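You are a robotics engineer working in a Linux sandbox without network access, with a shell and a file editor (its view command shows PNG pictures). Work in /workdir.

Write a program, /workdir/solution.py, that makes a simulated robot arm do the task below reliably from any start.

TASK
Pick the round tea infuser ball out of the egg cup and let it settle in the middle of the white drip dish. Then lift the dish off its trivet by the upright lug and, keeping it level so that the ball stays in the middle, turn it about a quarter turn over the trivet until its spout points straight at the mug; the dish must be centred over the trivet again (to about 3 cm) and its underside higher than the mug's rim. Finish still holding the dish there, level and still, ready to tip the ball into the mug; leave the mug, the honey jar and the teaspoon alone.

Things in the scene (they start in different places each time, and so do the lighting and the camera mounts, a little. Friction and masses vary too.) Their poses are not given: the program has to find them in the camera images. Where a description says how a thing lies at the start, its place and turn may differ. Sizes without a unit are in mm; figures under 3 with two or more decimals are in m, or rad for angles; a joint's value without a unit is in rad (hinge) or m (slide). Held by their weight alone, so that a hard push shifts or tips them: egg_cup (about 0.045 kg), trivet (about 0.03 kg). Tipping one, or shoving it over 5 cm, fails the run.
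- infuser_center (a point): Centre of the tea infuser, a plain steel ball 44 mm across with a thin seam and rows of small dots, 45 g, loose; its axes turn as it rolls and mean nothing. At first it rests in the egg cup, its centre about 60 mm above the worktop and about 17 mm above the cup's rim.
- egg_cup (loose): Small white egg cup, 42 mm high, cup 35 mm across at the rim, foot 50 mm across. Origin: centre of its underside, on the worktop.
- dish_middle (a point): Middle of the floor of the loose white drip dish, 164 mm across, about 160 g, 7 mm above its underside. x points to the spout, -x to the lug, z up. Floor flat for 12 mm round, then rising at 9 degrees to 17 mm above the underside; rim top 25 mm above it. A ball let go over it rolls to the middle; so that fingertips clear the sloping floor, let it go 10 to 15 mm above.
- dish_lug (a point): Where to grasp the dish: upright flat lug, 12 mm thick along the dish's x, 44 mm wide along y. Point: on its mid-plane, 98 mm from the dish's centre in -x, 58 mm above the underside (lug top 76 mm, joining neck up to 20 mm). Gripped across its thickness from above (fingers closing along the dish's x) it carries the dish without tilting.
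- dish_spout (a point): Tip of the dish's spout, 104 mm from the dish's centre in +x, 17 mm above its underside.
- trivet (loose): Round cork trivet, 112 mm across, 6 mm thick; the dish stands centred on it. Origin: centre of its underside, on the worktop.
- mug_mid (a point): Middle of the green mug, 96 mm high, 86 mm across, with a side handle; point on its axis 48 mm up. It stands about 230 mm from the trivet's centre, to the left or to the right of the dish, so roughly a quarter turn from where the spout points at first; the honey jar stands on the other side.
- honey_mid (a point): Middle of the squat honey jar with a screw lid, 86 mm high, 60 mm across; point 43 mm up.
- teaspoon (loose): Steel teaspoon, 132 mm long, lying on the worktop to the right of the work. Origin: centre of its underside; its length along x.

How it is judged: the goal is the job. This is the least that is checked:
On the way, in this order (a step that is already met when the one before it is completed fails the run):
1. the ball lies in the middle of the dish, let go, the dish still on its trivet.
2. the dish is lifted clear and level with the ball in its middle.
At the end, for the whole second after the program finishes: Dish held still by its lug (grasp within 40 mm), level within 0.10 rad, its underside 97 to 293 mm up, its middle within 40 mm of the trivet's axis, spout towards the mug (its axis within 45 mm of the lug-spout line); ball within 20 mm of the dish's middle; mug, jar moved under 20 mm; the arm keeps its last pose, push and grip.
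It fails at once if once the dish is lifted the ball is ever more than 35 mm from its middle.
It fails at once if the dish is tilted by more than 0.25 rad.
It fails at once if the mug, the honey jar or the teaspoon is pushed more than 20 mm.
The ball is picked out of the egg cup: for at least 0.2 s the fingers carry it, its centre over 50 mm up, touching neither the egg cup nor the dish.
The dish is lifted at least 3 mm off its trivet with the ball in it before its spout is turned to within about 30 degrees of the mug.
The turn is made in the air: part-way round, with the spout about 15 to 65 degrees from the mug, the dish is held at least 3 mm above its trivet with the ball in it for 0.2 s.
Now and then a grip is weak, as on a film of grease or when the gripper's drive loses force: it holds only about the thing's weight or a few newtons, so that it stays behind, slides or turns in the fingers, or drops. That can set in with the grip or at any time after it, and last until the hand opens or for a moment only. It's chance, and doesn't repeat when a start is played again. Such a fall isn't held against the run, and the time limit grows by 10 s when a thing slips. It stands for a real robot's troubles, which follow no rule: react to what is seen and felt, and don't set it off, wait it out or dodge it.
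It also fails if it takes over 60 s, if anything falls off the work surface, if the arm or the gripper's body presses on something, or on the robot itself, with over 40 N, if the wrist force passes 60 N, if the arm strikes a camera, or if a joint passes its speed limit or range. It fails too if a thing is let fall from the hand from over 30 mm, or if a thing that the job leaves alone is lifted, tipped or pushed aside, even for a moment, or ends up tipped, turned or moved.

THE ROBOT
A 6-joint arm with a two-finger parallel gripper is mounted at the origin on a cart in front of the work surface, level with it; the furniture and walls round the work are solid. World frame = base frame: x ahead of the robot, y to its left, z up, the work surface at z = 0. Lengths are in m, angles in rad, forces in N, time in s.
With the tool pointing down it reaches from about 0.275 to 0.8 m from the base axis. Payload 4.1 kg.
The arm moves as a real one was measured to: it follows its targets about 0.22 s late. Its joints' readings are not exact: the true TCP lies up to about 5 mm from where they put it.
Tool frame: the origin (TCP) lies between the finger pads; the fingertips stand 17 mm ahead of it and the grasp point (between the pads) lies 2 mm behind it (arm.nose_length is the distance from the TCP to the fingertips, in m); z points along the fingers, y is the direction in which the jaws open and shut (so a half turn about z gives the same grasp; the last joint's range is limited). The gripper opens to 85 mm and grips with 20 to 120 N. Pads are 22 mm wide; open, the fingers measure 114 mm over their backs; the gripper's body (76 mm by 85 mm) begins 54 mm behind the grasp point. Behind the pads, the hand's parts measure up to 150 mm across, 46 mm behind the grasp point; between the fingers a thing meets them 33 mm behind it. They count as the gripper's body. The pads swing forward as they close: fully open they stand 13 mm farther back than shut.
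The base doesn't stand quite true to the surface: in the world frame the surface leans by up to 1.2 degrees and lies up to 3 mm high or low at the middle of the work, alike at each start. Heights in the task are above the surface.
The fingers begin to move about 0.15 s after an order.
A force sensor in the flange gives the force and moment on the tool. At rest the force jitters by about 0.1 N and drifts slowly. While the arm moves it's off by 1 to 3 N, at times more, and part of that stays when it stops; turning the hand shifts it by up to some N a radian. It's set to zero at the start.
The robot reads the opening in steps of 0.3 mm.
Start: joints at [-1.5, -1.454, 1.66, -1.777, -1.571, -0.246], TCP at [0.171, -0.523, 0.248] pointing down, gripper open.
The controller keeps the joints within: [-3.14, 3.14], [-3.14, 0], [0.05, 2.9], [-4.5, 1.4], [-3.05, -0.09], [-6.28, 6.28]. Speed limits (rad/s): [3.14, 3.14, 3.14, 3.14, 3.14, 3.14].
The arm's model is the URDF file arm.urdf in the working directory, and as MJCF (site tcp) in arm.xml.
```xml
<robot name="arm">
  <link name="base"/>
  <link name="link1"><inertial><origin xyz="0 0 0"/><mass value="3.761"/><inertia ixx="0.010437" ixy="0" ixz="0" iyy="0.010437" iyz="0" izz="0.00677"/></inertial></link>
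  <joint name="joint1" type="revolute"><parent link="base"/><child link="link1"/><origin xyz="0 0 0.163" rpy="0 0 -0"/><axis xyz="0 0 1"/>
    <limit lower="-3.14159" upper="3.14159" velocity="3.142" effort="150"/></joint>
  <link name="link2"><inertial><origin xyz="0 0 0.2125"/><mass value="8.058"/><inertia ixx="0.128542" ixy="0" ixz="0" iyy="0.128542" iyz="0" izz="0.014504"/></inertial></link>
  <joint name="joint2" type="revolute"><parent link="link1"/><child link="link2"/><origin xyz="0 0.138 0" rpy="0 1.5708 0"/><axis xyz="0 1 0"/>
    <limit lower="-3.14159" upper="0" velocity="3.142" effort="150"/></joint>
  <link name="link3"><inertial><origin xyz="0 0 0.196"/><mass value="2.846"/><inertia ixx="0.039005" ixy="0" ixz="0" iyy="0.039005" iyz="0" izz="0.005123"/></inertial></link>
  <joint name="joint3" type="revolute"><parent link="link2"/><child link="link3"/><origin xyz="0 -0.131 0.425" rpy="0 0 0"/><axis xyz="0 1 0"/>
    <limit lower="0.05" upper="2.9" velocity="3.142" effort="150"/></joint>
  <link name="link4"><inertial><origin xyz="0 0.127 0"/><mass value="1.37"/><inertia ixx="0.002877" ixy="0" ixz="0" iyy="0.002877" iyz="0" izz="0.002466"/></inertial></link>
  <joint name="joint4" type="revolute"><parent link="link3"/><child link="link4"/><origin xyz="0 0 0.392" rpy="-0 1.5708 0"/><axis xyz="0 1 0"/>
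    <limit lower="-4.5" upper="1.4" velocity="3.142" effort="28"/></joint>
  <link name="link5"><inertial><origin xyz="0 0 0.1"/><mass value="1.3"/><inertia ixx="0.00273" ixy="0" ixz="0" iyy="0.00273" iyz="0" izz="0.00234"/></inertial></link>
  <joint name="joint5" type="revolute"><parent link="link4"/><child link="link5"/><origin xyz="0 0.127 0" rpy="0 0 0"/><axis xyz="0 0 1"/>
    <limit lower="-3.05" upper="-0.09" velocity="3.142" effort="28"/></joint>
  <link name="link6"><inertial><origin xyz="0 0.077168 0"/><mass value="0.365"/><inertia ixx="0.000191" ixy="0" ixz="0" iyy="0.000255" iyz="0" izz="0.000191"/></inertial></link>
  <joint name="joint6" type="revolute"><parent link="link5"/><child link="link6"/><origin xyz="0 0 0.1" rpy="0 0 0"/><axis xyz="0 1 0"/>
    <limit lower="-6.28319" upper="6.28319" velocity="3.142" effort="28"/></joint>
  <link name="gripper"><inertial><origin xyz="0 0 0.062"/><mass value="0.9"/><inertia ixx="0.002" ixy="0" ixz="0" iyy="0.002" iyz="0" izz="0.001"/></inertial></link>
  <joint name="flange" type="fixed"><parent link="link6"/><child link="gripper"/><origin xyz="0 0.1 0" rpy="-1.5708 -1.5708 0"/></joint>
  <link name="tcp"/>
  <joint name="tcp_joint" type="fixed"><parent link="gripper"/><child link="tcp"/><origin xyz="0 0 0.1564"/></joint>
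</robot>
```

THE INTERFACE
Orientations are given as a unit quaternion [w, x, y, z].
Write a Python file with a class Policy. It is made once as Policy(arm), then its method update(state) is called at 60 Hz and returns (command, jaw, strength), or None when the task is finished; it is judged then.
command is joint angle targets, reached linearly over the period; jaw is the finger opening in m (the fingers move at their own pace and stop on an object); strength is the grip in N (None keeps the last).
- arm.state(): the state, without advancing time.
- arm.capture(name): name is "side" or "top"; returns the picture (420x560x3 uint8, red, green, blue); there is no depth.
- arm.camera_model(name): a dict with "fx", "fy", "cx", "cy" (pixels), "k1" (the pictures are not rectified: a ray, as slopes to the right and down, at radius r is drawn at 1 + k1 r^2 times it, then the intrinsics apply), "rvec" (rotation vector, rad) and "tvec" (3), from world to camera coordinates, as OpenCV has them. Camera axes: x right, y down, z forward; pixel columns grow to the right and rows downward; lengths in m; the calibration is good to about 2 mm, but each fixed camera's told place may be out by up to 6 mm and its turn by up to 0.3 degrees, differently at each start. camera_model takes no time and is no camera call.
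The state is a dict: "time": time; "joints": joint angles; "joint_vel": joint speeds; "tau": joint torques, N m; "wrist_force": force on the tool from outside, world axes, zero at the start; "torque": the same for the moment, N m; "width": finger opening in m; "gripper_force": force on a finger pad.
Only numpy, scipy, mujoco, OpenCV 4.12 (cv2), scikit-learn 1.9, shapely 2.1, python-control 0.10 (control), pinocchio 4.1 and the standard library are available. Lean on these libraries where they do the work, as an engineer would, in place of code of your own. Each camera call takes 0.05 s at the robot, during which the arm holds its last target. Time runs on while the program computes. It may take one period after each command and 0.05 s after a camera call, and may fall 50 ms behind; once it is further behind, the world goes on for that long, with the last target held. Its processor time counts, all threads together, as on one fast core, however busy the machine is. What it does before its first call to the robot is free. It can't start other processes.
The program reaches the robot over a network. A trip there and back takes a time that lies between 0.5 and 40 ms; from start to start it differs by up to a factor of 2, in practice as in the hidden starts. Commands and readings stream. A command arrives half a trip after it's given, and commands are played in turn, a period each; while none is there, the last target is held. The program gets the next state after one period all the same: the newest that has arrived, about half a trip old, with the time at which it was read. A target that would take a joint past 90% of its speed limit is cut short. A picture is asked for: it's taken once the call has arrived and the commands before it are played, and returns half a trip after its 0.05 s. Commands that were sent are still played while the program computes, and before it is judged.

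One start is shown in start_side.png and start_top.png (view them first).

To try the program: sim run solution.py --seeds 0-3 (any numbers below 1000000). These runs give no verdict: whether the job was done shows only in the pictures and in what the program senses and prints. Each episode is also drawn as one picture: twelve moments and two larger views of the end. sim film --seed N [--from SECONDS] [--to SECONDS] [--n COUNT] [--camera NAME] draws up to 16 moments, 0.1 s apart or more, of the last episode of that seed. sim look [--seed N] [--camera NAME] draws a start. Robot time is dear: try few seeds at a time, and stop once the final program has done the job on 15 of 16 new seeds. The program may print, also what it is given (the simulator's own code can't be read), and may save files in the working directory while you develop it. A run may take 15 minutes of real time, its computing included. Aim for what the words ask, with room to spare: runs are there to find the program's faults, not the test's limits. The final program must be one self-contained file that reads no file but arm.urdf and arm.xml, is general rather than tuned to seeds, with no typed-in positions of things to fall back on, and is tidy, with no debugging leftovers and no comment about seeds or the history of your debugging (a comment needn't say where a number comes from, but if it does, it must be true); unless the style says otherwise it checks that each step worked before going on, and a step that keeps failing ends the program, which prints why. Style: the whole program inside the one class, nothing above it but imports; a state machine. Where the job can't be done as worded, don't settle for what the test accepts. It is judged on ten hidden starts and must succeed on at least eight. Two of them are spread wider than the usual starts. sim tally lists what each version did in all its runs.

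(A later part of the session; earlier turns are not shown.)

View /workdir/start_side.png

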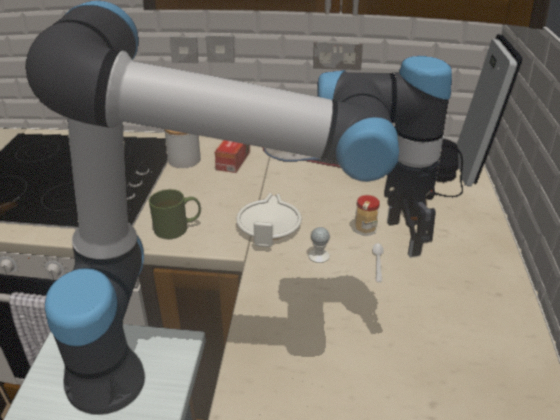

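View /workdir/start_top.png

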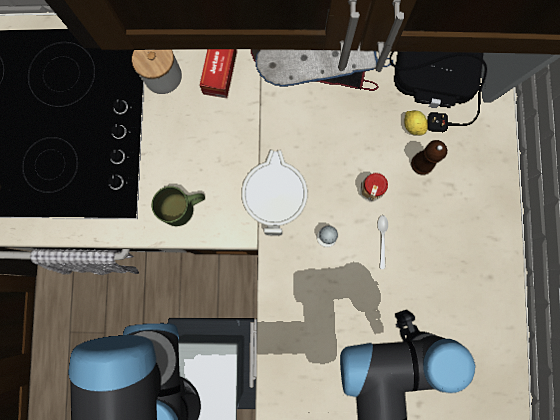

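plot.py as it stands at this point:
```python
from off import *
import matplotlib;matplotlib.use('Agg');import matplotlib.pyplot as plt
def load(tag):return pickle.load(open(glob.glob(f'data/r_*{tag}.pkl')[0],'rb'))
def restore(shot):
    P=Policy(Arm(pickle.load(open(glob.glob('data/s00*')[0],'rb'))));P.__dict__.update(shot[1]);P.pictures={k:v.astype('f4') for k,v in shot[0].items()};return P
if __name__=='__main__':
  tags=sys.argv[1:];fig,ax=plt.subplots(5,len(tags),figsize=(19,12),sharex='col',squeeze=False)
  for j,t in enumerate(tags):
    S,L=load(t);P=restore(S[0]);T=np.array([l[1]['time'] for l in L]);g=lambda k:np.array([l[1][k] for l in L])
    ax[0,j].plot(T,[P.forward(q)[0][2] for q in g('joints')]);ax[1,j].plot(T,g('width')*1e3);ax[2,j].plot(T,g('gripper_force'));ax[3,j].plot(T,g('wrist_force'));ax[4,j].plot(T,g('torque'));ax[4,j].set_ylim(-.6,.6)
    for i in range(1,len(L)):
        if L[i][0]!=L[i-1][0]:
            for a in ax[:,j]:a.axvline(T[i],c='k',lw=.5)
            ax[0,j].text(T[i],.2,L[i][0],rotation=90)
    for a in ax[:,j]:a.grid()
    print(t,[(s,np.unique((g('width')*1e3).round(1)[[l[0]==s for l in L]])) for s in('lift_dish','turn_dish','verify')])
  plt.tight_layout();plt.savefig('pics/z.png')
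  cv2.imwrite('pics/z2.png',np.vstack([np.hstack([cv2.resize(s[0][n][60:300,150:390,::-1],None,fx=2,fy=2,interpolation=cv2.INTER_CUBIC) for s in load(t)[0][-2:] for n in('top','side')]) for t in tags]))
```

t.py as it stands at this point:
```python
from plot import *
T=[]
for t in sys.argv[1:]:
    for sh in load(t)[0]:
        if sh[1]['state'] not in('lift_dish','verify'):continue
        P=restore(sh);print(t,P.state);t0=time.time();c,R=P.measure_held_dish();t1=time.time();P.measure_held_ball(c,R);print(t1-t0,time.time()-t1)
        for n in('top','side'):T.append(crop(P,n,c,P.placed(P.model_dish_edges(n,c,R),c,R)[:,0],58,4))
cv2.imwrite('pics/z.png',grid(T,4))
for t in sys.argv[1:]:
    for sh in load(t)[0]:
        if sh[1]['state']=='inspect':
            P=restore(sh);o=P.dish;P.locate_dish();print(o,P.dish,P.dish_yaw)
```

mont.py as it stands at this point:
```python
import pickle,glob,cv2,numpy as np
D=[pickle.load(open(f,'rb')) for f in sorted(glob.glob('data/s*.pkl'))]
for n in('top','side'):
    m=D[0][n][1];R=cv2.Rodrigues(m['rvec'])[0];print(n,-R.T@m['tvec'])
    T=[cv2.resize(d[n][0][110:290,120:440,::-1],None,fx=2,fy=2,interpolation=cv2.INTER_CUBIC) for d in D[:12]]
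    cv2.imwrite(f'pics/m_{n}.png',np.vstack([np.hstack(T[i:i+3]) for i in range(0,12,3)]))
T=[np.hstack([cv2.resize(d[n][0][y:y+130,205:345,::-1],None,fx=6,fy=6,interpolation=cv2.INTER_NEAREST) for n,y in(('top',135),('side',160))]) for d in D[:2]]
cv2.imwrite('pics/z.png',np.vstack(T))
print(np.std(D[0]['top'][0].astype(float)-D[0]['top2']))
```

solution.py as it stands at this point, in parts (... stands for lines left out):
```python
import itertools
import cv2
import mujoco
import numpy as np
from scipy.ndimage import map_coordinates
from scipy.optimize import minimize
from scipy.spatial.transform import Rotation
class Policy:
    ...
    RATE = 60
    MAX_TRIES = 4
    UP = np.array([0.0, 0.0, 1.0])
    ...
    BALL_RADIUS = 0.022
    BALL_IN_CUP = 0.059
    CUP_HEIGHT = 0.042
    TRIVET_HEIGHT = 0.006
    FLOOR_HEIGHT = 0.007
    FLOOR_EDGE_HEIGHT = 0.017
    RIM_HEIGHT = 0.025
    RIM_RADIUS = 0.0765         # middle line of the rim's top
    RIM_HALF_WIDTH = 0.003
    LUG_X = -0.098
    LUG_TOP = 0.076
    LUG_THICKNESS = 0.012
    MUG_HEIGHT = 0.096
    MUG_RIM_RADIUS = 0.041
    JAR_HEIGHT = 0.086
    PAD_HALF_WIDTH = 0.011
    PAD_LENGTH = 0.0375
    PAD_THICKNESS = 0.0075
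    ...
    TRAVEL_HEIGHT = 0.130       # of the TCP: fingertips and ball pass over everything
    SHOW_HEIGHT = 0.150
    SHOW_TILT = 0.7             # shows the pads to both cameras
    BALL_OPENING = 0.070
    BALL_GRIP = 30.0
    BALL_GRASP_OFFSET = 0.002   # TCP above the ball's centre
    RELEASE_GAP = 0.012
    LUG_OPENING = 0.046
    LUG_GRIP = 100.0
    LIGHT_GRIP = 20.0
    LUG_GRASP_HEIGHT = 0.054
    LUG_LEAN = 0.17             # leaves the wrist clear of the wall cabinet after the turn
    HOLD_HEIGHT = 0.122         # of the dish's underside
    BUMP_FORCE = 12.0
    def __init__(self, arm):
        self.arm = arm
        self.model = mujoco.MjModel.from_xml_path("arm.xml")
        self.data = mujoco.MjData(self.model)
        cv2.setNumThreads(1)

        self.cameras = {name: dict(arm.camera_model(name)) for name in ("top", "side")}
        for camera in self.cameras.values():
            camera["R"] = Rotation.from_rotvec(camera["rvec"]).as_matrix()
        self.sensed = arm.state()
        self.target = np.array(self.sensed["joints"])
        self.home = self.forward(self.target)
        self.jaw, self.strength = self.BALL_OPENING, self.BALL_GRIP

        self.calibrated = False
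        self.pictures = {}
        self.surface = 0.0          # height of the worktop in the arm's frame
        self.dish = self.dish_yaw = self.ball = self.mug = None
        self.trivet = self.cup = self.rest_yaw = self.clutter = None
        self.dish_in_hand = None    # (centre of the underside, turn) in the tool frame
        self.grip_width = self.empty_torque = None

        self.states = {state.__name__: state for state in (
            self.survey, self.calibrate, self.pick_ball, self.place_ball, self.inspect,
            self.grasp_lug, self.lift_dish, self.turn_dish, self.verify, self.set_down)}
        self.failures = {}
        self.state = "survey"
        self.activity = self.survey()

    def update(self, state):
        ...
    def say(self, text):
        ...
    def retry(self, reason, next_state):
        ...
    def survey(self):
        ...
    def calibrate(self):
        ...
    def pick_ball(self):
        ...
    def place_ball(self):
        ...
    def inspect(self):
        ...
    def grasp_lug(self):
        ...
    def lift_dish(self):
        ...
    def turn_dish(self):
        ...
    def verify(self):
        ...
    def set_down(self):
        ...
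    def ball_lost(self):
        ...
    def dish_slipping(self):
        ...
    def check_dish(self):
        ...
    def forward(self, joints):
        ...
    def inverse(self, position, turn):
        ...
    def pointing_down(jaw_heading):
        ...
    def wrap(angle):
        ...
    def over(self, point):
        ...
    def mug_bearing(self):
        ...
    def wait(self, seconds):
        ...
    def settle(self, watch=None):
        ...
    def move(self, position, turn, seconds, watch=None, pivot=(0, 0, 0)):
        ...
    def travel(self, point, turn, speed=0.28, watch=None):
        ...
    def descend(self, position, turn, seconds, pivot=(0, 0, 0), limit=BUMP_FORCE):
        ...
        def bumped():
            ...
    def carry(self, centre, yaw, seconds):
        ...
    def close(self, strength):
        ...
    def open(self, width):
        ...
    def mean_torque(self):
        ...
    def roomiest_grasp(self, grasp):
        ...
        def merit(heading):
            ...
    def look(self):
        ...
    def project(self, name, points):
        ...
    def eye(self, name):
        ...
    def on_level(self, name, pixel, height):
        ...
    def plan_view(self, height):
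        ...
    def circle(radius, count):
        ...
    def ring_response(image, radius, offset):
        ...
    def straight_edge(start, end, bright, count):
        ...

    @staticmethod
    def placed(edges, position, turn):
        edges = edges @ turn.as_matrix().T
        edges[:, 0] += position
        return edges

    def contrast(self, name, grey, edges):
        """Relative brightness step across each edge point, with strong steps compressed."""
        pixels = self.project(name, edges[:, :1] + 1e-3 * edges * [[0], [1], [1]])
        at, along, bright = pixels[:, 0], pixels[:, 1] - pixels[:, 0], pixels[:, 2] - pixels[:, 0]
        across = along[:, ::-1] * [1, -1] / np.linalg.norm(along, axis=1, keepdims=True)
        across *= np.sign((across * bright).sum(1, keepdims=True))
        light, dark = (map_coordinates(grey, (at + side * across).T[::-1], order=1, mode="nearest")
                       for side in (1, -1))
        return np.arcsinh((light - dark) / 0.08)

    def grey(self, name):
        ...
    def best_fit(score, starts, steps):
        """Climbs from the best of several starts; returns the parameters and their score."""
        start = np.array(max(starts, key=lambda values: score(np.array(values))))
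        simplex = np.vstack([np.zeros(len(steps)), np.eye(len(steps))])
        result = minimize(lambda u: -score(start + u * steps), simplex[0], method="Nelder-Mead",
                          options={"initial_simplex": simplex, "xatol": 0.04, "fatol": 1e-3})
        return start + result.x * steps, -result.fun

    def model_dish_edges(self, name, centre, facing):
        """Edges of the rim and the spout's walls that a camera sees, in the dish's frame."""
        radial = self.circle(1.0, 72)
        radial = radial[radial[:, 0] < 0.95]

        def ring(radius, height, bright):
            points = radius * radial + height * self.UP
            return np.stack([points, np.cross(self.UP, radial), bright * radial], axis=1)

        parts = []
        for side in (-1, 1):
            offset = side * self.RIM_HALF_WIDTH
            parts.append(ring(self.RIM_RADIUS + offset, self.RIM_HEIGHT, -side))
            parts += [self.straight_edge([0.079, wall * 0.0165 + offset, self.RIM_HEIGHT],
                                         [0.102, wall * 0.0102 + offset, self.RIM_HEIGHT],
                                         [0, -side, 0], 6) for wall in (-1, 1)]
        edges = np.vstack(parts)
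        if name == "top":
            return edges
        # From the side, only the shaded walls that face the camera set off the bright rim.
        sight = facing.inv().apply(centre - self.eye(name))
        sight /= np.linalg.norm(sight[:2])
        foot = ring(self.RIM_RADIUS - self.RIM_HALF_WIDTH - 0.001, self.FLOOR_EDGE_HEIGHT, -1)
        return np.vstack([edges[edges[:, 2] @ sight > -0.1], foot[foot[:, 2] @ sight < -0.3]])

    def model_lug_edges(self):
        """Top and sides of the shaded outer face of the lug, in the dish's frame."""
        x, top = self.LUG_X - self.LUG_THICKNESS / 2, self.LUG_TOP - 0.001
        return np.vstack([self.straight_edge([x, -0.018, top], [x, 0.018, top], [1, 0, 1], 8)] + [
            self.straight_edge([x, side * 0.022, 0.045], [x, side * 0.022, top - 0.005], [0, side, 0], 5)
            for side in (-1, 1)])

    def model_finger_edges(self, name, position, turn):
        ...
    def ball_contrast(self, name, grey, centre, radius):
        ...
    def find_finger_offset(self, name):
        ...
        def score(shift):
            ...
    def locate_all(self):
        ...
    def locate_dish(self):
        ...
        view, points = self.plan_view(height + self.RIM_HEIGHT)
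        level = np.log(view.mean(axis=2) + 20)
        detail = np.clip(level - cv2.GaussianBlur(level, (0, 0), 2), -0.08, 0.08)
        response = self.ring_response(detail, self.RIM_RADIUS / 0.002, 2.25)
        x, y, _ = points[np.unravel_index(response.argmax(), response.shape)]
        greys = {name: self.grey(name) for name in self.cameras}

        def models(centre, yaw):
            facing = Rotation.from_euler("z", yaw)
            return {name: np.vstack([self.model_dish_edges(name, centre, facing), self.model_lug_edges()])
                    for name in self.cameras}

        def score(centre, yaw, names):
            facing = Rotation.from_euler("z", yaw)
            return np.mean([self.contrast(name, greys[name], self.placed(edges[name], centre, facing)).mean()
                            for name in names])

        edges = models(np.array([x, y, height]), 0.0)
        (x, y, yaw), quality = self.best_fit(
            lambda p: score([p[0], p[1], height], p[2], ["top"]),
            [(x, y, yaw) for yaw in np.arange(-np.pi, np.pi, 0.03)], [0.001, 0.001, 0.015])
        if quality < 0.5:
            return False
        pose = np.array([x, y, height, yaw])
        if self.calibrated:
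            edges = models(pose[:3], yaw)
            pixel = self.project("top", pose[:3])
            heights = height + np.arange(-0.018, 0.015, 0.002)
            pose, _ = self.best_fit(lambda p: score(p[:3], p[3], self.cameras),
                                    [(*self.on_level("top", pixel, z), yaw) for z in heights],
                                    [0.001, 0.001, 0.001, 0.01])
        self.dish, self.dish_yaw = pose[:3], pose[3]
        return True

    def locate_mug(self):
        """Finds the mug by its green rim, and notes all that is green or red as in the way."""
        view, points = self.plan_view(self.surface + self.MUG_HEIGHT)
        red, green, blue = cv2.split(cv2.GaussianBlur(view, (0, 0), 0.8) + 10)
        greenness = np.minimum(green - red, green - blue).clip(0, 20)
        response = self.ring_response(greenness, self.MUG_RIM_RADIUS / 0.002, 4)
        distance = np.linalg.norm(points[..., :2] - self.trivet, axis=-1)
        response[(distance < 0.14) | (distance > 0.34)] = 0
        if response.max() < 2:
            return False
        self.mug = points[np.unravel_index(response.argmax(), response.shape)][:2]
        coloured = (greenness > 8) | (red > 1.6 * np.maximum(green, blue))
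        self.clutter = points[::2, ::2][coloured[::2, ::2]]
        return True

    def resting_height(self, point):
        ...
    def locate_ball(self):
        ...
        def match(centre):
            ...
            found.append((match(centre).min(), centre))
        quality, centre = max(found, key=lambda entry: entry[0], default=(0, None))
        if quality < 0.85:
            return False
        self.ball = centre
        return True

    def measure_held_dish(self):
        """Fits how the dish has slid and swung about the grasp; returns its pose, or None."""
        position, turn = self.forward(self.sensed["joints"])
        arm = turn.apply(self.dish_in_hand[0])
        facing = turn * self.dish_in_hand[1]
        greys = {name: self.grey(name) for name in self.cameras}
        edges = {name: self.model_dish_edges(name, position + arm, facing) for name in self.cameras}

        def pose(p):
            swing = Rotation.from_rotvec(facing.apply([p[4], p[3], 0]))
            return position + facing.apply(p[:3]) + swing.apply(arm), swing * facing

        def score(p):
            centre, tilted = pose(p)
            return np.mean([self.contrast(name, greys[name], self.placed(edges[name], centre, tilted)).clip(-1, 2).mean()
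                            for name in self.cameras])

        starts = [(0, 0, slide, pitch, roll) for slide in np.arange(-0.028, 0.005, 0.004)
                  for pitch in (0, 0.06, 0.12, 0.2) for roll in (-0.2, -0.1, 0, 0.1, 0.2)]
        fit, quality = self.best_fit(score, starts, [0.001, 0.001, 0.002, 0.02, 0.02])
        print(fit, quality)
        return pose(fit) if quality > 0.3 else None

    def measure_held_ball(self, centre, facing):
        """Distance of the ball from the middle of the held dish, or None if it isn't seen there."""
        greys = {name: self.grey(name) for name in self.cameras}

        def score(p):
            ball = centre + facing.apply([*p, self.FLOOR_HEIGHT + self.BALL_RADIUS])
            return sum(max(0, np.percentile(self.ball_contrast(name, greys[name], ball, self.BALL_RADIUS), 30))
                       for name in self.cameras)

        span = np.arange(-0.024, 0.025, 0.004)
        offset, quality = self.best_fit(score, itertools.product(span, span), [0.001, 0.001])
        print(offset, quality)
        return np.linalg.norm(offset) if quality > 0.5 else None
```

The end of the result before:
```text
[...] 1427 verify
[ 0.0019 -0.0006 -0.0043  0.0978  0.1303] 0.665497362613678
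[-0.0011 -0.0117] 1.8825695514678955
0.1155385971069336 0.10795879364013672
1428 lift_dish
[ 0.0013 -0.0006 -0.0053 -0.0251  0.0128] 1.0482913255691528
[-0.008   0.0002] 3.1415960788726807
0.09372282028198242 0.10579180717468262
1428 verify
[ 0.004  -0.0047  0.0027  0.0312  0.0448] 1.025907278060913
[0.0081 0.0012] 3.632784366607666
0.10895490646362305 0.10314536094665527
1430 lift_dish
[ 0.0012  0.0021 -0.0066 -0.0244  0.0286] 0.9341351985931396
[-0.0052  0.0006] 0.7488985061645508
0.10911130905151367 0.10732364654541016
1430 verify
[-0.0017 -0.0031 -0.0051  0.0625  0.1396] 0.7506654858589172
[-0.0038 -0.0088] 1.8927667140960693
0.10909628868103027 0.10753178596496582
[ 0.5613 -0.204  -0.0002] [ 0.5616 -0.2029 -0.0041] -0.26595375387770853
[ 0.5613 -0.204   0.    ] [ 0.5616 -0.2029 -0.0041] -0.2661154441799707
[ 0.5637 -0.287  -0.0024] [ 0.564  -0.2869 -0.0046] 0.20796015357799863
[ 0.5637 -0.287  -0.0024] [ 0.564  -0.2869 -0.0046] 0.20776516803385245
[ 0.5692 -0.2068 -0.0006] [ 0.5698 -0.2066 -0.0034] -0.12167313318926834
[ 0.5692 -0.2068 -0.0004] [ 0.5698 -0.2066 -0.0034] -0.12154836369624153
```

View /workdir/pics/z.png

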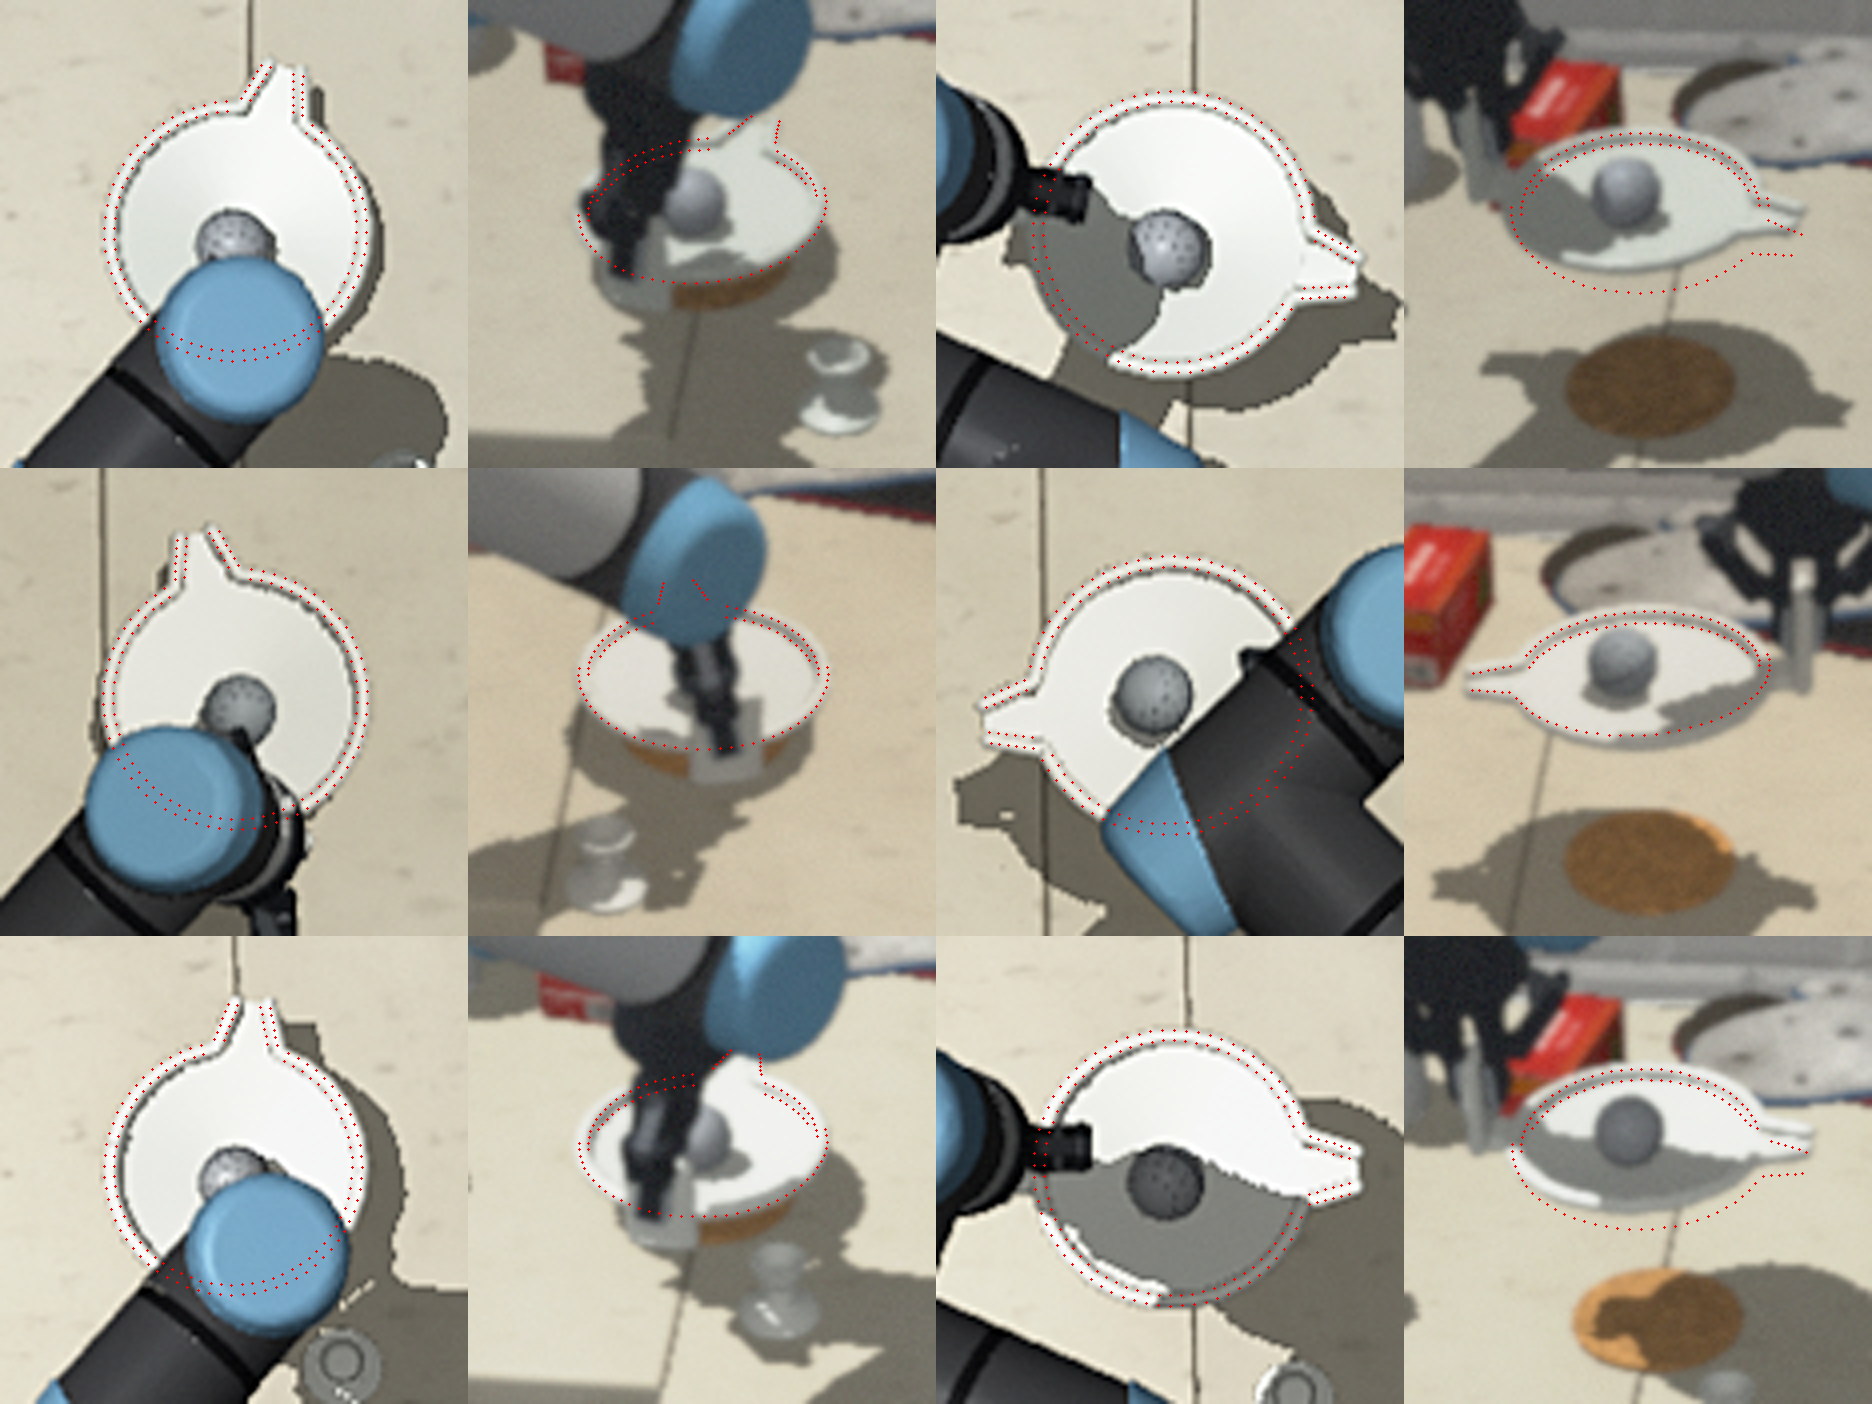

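```bash
cd /workdir; cat > t2.py <<'E'
from plot import *
from scipy.optimize import differential_evolution as de
T=[];T2=[]
for t in sys.argv[1:]:
    S=load(t)[0]
    P=restore([s for s in S if s[1]['state']=='inspect'][0]);R=Rotation.from_euler('z',P.dish_yaw)
    T.append(crop(P,'side',P.dish+[0,0,.02],P.placed(P.model_dish_edges('side',P.dish,R),P.dish,R)[:,0],45,7)[130:-130])
    P=restore(S[-1]);p,R=P.forward(P.sensed['joints']);c=p+R.apply(P.dish_in_hand[0]);R=R*P.dish_in_hand[1]
    T.append(crop(P,'side',c+[0,0,.02],P.placed(P.model_dish_edges('side',c,R),c,R)[:,0],45,7)[130:-130])
    T2.append(crop(P,'top',c+[0,0,.02],P.placed(P.model_dish_edges('top',c,R),c,R)[:,0],52,6))
    def bf(score,starts,steps):
        r=de(lambda p:-score(p),[(-.008,.008),(-.008,.008),(-.015,.015),(-.15,.15),(-.15,.15)],seed=0,tol=1e-3);return r.x,-r.fun
    P.best_fit=bf;c2,R=P.measure_held_dish();print(c2-c);c=c2
    T.append(crop(P,'side',c+[0,0,.02],P.placed(P.model_dish_edges('side',c,R),c,R)[:,0],45,7)[130:-130])
cv2.imwrite('pics/z.png',grid(T,3));cv2.imwrite('pics/z2.png',grid(T2,3))
E
python t2.py 1427 1428 1430
```

View /workdir/pics/z.png

View /workdir/pics/z2.png

```text
[ 0.0017 -0.005   0.0135  0.0681  0.1272] 0.75040185
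[0.0028 0.0016 0.0075]
[ 0.0041 -0.0048  0.0028  0.0325  0.0449] 1.0257220268249512
[ 0.002   0.0025 -0.0003]
[-0.0049 -0.0006 -0.0038 -0.0099  0.0309] 0.8907889
[ 0.0013  0.0043 -0.0028]
```

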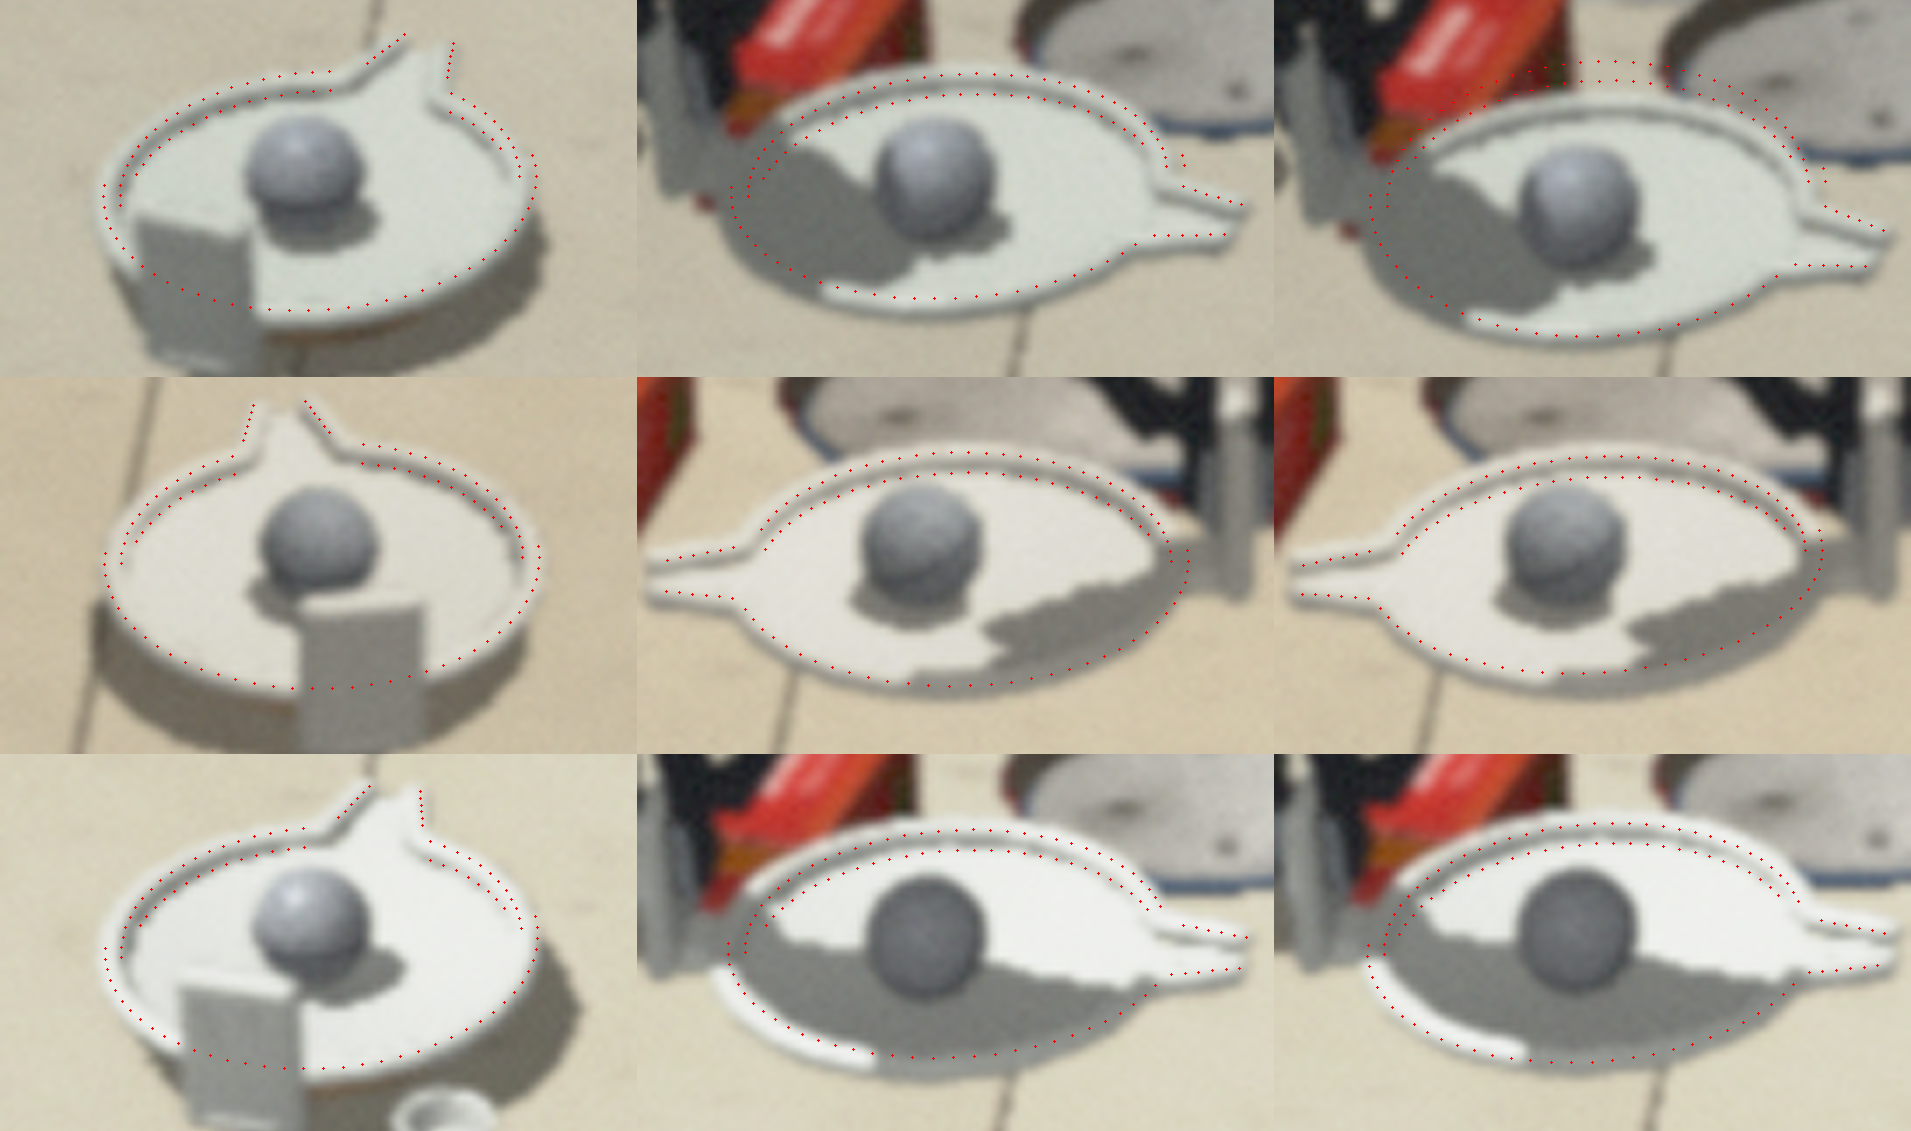

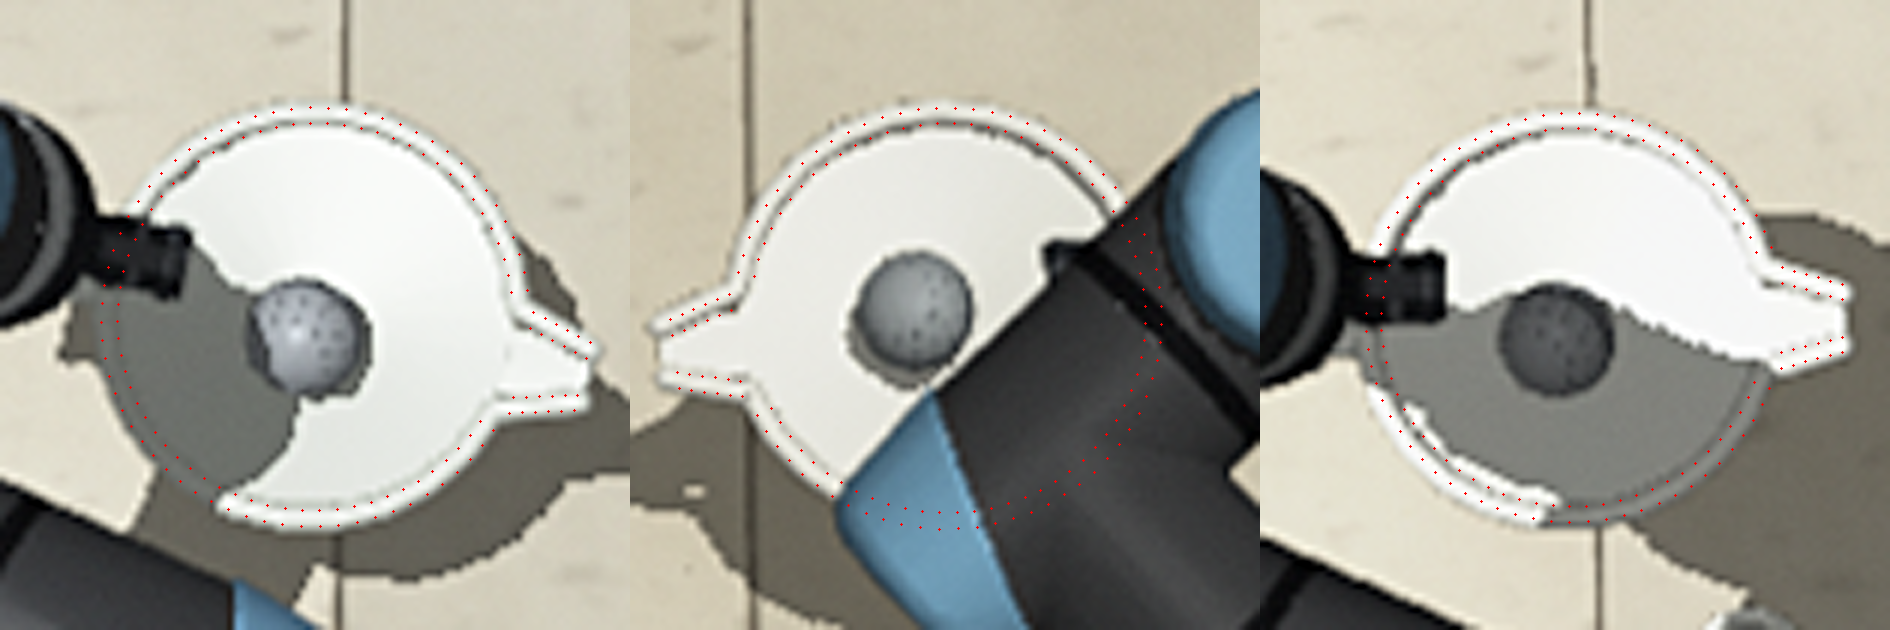

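```bash
cd /workdir; cat > t3.py <<'E'
from plot import *
from scipy.ndimage import map_coordinates as mc
fig,ax=plt.subplots(2,2,figsize=(16,10));zs=np.arange(0,.04,.0005)
for t in sys.argv[1:]:
    S=load(t)[0]
    for k,sh in enumerate([[s for s in S if s[1]['state']=='inspect'][0],S[-1]]):
        P=restore(sh);c=P.dish
        if k:p,R=P.forward(P.sensed['joints']);c=p+R.apply(P.dish_in_hand[0])
        g=P.grey('side');d=c-P.eye('side');a0=np.arctan2(d[1],d[0])
        for j,(r,o) in enumerate([(.073,0),(.080,np.pi)]):
            a=a0+o+np.r_[-.75:-.45:.03,.45:.75:.03]
            v=[mc(g,P.project('side',c+np.c_[r*np.cos(a),r*np.sin(a),0*a+z]).T[::-1],order=1).mean() for z in zs]
            ax[k,j].plot(zs*1e3,v);ax[k,j].grid(True);ax[k,j].set_title(['standing','held'][k]+[' far',' near'][j])
plt.savefig('pics/z.png',dpi=70)
E
python t3.py 1427 1428 1430
```

View /workdir/pics/z.png

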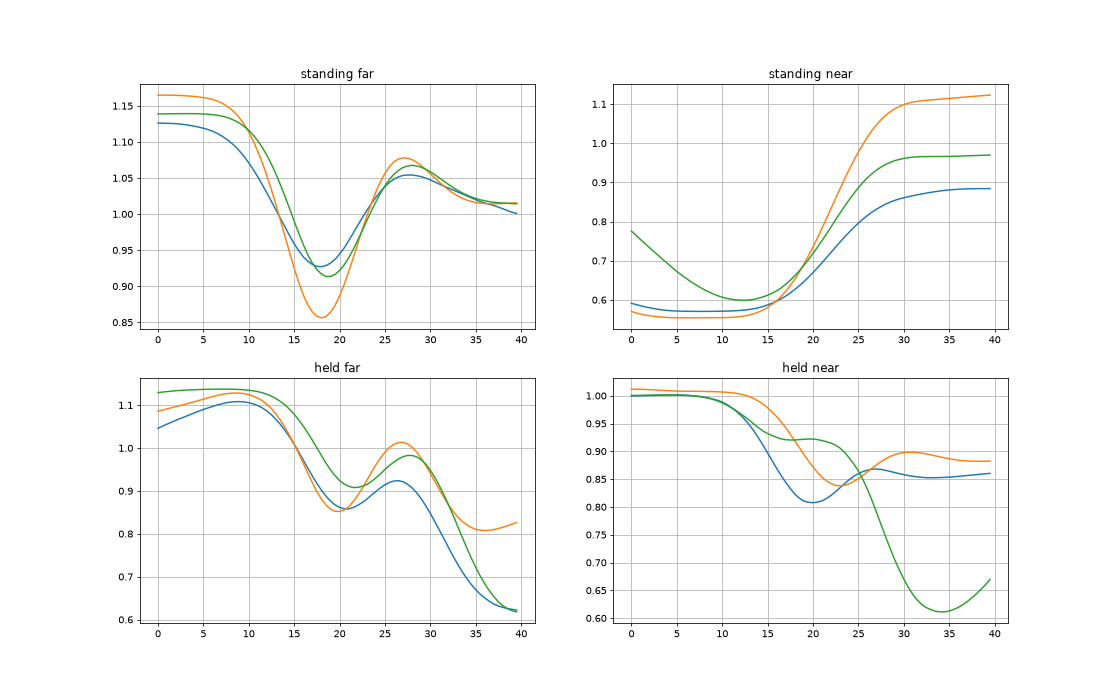

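```bash
cd /workdir; python - <<'E'
s=open('solution.py').read()
a=s.index('    def contrast(self');b=s.index('    def grey(')
s=s[:a]+'''    def profile(self, name, grey, edges, offsets):
        """Brightness at some pixel offsets across each edge point, towards its brighter side."""
        pixels = self.project(name, edges[:, :1] + 1e-3 * edges * [[0], [1], [1]])
        at, along, bright = pixels[:, 0], pixels[:, 1] - pixels[:, 0], pixels[:, 2] - pixels[:, 0]
        across = along[:, ::-1] * [1, -1] / np.linalg.norm(along, axis=1, keepdims=True)
        across *= np.sign((across * bright).sum(1, keepdims=True))
        places = at + np.multiply.outer(offsets, across)
        return map_coordinates(grey, [places[..., 1], places[..., 0]], order=1, mode="nearest")

    def contrast(self, name, grey, edges):
        """Brightness step across each edge point, with strong steps compressed."""
        dark, light = self.profile(name, grey, edges, [-1, 1])
        return np.arcsinh((light - dark) / 0.08)

    def rim_match(self, name, grey, centre, facing):
        """How well the dish's rim shows at a pose, from 0 to 1.

        From above, its top is a bright line; from the side, its shaded walls are a dark one.
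        """
        rim = self.placed(self.rim, centre, facing)
        if name == "top":
            inner, middle, outer = self.profile(name, grey, rim, [-1.8, 0, 1.8])
            strength = middle - np.maximum(inner, outer)
        else:
            sight = (centre - self.eye(name)) * [1, 1, 0]
            away = rim[:, 2] @ sight / np.linalg.norm(sight)
            rim[:, 0] -= (self.RIM_HALF_WIDTH * np.sign(away)[:, None] * rim[:, 2]
                          + facing.apply([0, 0, self.RIM_HEIGHT - self.RIM_SHADE_HEIGHT]))
            inner, middle, outer = self.profile(name, grey, rim[np.abs(away) > 0.3], [-2, 0, 2])
            strength = np.minimum(inner, outer) - middle
        return np.tanh(np.maximum(strength / (middle + 0.1) + 0.01, 0) / 0.12).mean()

'''+s[b:]
a=s.index('    def model_dish_edges');b=s.index('    def model_lug_edges')
s=s[:a]+'''    def model_rim(self):
        """Middle line of the top of the rim and of the spout's walls, in the dish's frame."""
        radial = self.circle(1.0, 72)
        radial = radial[radial[:, 0] < 0.95]
        ring = np.stack([self.RIM_RADIUS * radial + self.RIM_HEIGHT * self.UP,
                         np.cross(self.UP, radial), radial], axis=1)
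        return np.vstack([ring] + [
            self.straight_edge([0.079, side * 0.0165, self.RIM_HEIGHT],
                               [0.102, side * 0.0102, self.RIM_HEIGHT], [0, side, 0], 7)
            for side in (-1, 1)])

'''+s[b:]
s=s.replace("def model_lug_edges","def model_lug")
s=s.replace("        cv2.setNumThreads(1)\n","        cv2.setNumThreads(1)\n        self.rim, self.lug = self.model_rim(), self.model_lug()\n")
s=s.replace("    RIM_HALF_WIDTH = 0.003\n","    RIM_HALF_WIDTH = 0.0035\n    RIM_SHADE_HEIGHT = 0.019    # middle of the shaded band on the rim's walls\n")
a=s.index('        def models(centre');b=s.index('    def locate_mug')
s=s[:a]+'''        def score(centre, yaw, names):
            facing = Rotation.from_euler("z", yaw)
            lug = self.placed(self.lug, centre, facing)
            return sum(self.rim_match(name, greys[name], centre, facing)
                       + 0.1 * self.contrast(name, greys[name], lug).mean() for name in names)

        (x, y, yaw), quality = self.best_fit(
            lambda p: score(np.append(p[:2], height), p[2], ["top"]),
            [(x, y, yaw) for yaw in np.arange(-np.pi, np.pi, 0.03)], [0.001, 0.001, 0.015])
        if quality < 0.35:
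            return False
        pose = np.array([x, y, height, yaw])
        if self.calibrated:
            pixel = self.project("top", pose[:3])
            heights = height + np.arange(-0.018, 0.015, 0.002)
            pose, _ = self.best_fit(lambda p: score(p[:3], p[3], self.cameras),
                                    [(*self.on_level("top", pixel, z), yaw) for z in heights],
                                    [0.001, 0.001, 0.001, 0.01])
        self.dish, self.dish_yaw = pose[:3], pose[3]
        return True

'''+s[b:]
a=s.index('    def measure_held_dish');b=s.index('    def measure_held_ball')
s=s[:a]+'''    def measure_held_dish(self):
        """Fits how the dish has slid and swung in the fingers; returns its pose, or None."""
        position, turn = self.forward(self.sensed["joints"])
        reach, facing = turn.apply(self.dish_in_hand[0]), turn * self.dish_in_hand[1]
        greys = {name: self.grey(name) for name in self.cameras}

        def pose(p):
            tilted = facing * Rotation.from_rotvec([p[3], p[4], 0])
            return position + reach + p[:3] - tilted.apply(self.UP * self.RIM_HEIGHT) + self.UP * self.RIM_HEIGHT, tilted

        def match(p, name):
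            return self.rim_match(name, greys[name], *pose(p))

        # The top picture fixes the dish's place across that camera's line of sight; the side
        # picture then gives its place along that line, and its tilt.
        span = np.arange(-0.010, 0.0101, 0.002)
        (x, y), _ = self.best_fit(lambda p: match(np.array([*p, 0, 0, 0]), "top"),
                                  itertools.product(span, span), [0.001, 0.001])
        sight = position + reach - self.eye("top")
        tilts = (0, -0.06, 0.06, -0.12, 0.12)
        starts = [(*([x, y, 0] + sight * rise / sight[2]), roll, pitch)
                  for rise in np.arange(-0.030, 0.007, 0.003) for roll in tilts for pitch in tilts]
        fit, quality = self.best_fit(
            lambda p: match(p, "top") + match(p, "side") - 0.4 * np.hypot(p[3], p[4]),
            starts, [0.001, 0.001, 0.001, 0.015, 0.015])
        print(fit, round(quality,2), round(match(fit,'top'),2), round(match(fit,'side'),2))
        return pose(fit) if quality > 0.3 else None

'''+s[b:]
open('solution.py','w').write(s)
E
cat > t.py <<'E'
from plot import *
T=[]
for t in sys.argv[1:]:
    for sh in load(t)[0]:
        P=restore(sh)
        if sh[1]['state']=='inspect':
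            spy(P);o=P.dish;P.locate_dish();print(o,P.dish,P.dish_yaw,np.array(P.q))
        if sh[1]['state'] not in('lift_dish','verify'):continue
        print(t,P.state);t0=time.time();c,R=P.measure_held_dish();t1=time.time();P.measure_held_ball(c,R);print(t1-t0,time.time()-t1)
        for n in('top','side'):T.append(crop(P,n,c,P.placed(P.rim,c,R)[:,0],58,4))
        if P.state=='verify':
          a,B=P.dish_in_hand
          for dz,r in[(.018,(0,0,0)),(.01,(.1,0,0)),(0,(0,-.1,0)),(.005,(-.08,.05,0))]:
            P.dish_in_hand=(a+B.apply([0,0,dz]),B*Rotation.from_rotvec(r));print('   ',dz,r,end=' ');P.measure_held_dish()
cv2.imwrite('pics/z.png',grid(T,4))
for f in sorted(glob.glob('data/s*.pkl')):
    P=Policy(Arm(pickle.load(open(f,'rb'))));spy(P);P.look();P.locate_dish();print(P.dish,np.degrees(P.dish_yaw).round(1),np.array(P.q))
E
python t.py 1427 1428 1430
```

```text
[ 0.5613 -0.204  -0.0002] [ 0.5615 -0.2038 -0.0003] -0.10293335186228215 [0.65 0.91]
[ 0.5613 -0.204   0.    ] [ 0.5615 -0.2037 -0.0004] -0.10319256975957672 [0.65 0.91]
1427 lift_dish
[ 0.0015  0.0019 -0.0064  0.0382 -0.085 ] 0.63 0.4 0.27
[-0.0065 -0.0019] 1.5620933771133423
0.13706755638122559 0.10443592071533203
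1427 verify
[ 0.0017  0.002  -0.0005  0.0151  0.0064] 1.06 0.46 0.61
[ 0.0013 -0.0118] 2.437255620956421
0.1327962875366211 0.10025358200073242
    0.018 (0, 0, 0) [ 0.0016  0.0019 -0.0185  0.0152  0.0069] 1.06 0.46 0.61
    0.01 (0.1, 0, 0) [ 0.0016  0.0019 -0.0104 -0.0838  0.008 ] 1.04 0.46 0.61
    0 (0, -0.1, 0) [ 0.0016  0.002  -0.0005  0.0162  0.1059] 1.03 0.46 0.61
    0.005 (-0.08, 0.05, 0) [ 0.0016  0.0019 -0.0054  0.0948 -0.0423] 1.03 0.46 0.61
[ 0.5637 -0.287  -0.0024] [ 0.564  -0.2873 -0.0029] 0.19596718426210405 [0.83 1.38]
[ 0.5637 -0.287  -0.0024] [ 0.564  -0.2873 -0.003 ] 0.1957907280377122 [0.83 1.38]
1428 lift_dish
[ 0.002   0.0001 -0.004   0.0015 -0.0833] 0.89 0.51 0.42
[-0.0084 -0.0008] 3.1349897384643555
0.1337871551513672 0.10348939895629883
1428 verify
[ 0.0031  0.0021 -0.0005  0.0014  0.0024] 1.02 0.4 0.62
[0.0102 0.0004] 3.666560649871826
0.12545347213745117 0.1062464714050293
    0.018 (0, 0, 0) [ 0.0031  0.0021 -0.0185  0.001   0.0025] 1.02 0.4 0.62
    0.01 (0.1, 0, 0) [ 0.0031  0.0022 -0.0103 -0.0935  0.0064] 0.99 0.4 0.62
    0 (0, -0.1, 0) [ 0.0031  0.0021 -0.0006  0.0003  0.1022] 0.98 0.4 0.62
    0.005 (-0.08, 0.05, 0) [ 0.0031  0.0021 -0.0054  0.0814 -0.0439] 0.99 0.4 0.62
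[ 0.5692 -0.2068 -0.0006] [ 0.5697 -0.2065 -0.0014] -0.11162736536731623 [0.71 1.18]
[ 0.5692 -0.2068 -0.0004] [ 0.5697 -0.2066 -0.0014] -0.11124693151945197 [0.71 1.19]
1430 lift_dish
[ 0.0022  0.0022 -0.0049  0.0538 -0.081 ] 0.73 0.4 0.37
[-0.0002  0.0037] 0.6291602849960327
0.12273573875427246 0.09782743453979492
1430 verify
[-0.0003  0.0038  0.      0.0372 -0.0035] 0.94 0.45 0.5
[-0.0021 -0.0095] 2.977815628051758
0.12643098831176758 0.09842467308044434
    0.018 (0, 0, 0) [-0.0003  0.0038 -0.018   0.0375 -0.0035] 0.94 0.45 0.5
    0.01 (0.1, 0, 0) [-0.0003  0.0038 -0.0102 -0.0573 -0.004 ] 0.93 0.45 0.5
    0 (0, -0.1, 0) [-0.0003  0.0038 -0.      0.04    0.0985] 0.92 0.46 0.5
    0.005 (-0.08, 0.05, 0) [-0.0004  0.0039 -0.005   0.1178 -0.0539] 0.89 0.44 0.5
[ 0.5662 -0.2036  0.006 ] -15.4 [0.68]
[ 0.5605 -0.2808  0.006 ] 12.0 [0.83]
[ 0.5751 -0.2061  0.006 ] -6.5 [0.71]
[ 0.5286 -0.2109  0.006 ] 7.5 [0.91]
[ 0.6015 -0.2     0.006 ] -12.9 [0.72]
[ 0.5279 -0.2109  0.006 ] -1.6 [0.87]
[ 0.5907 -0.2173  0.006 ] -4.1 [0.69]
[ 0.5526 -0.2033  0.006 ] -1.8 [0.95]
[ 0.5141 -0.2883  0.006 ] -18.0 [0.74]
[ 0.5295 -0.2973  0.006 ] -16.9 [0.79]
[ 0.5464 -0.2465  0.006 ] 11.8 [0.78]
[ 0.5578 -0.1977  0.006 ] -14.1 [0.69]
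```

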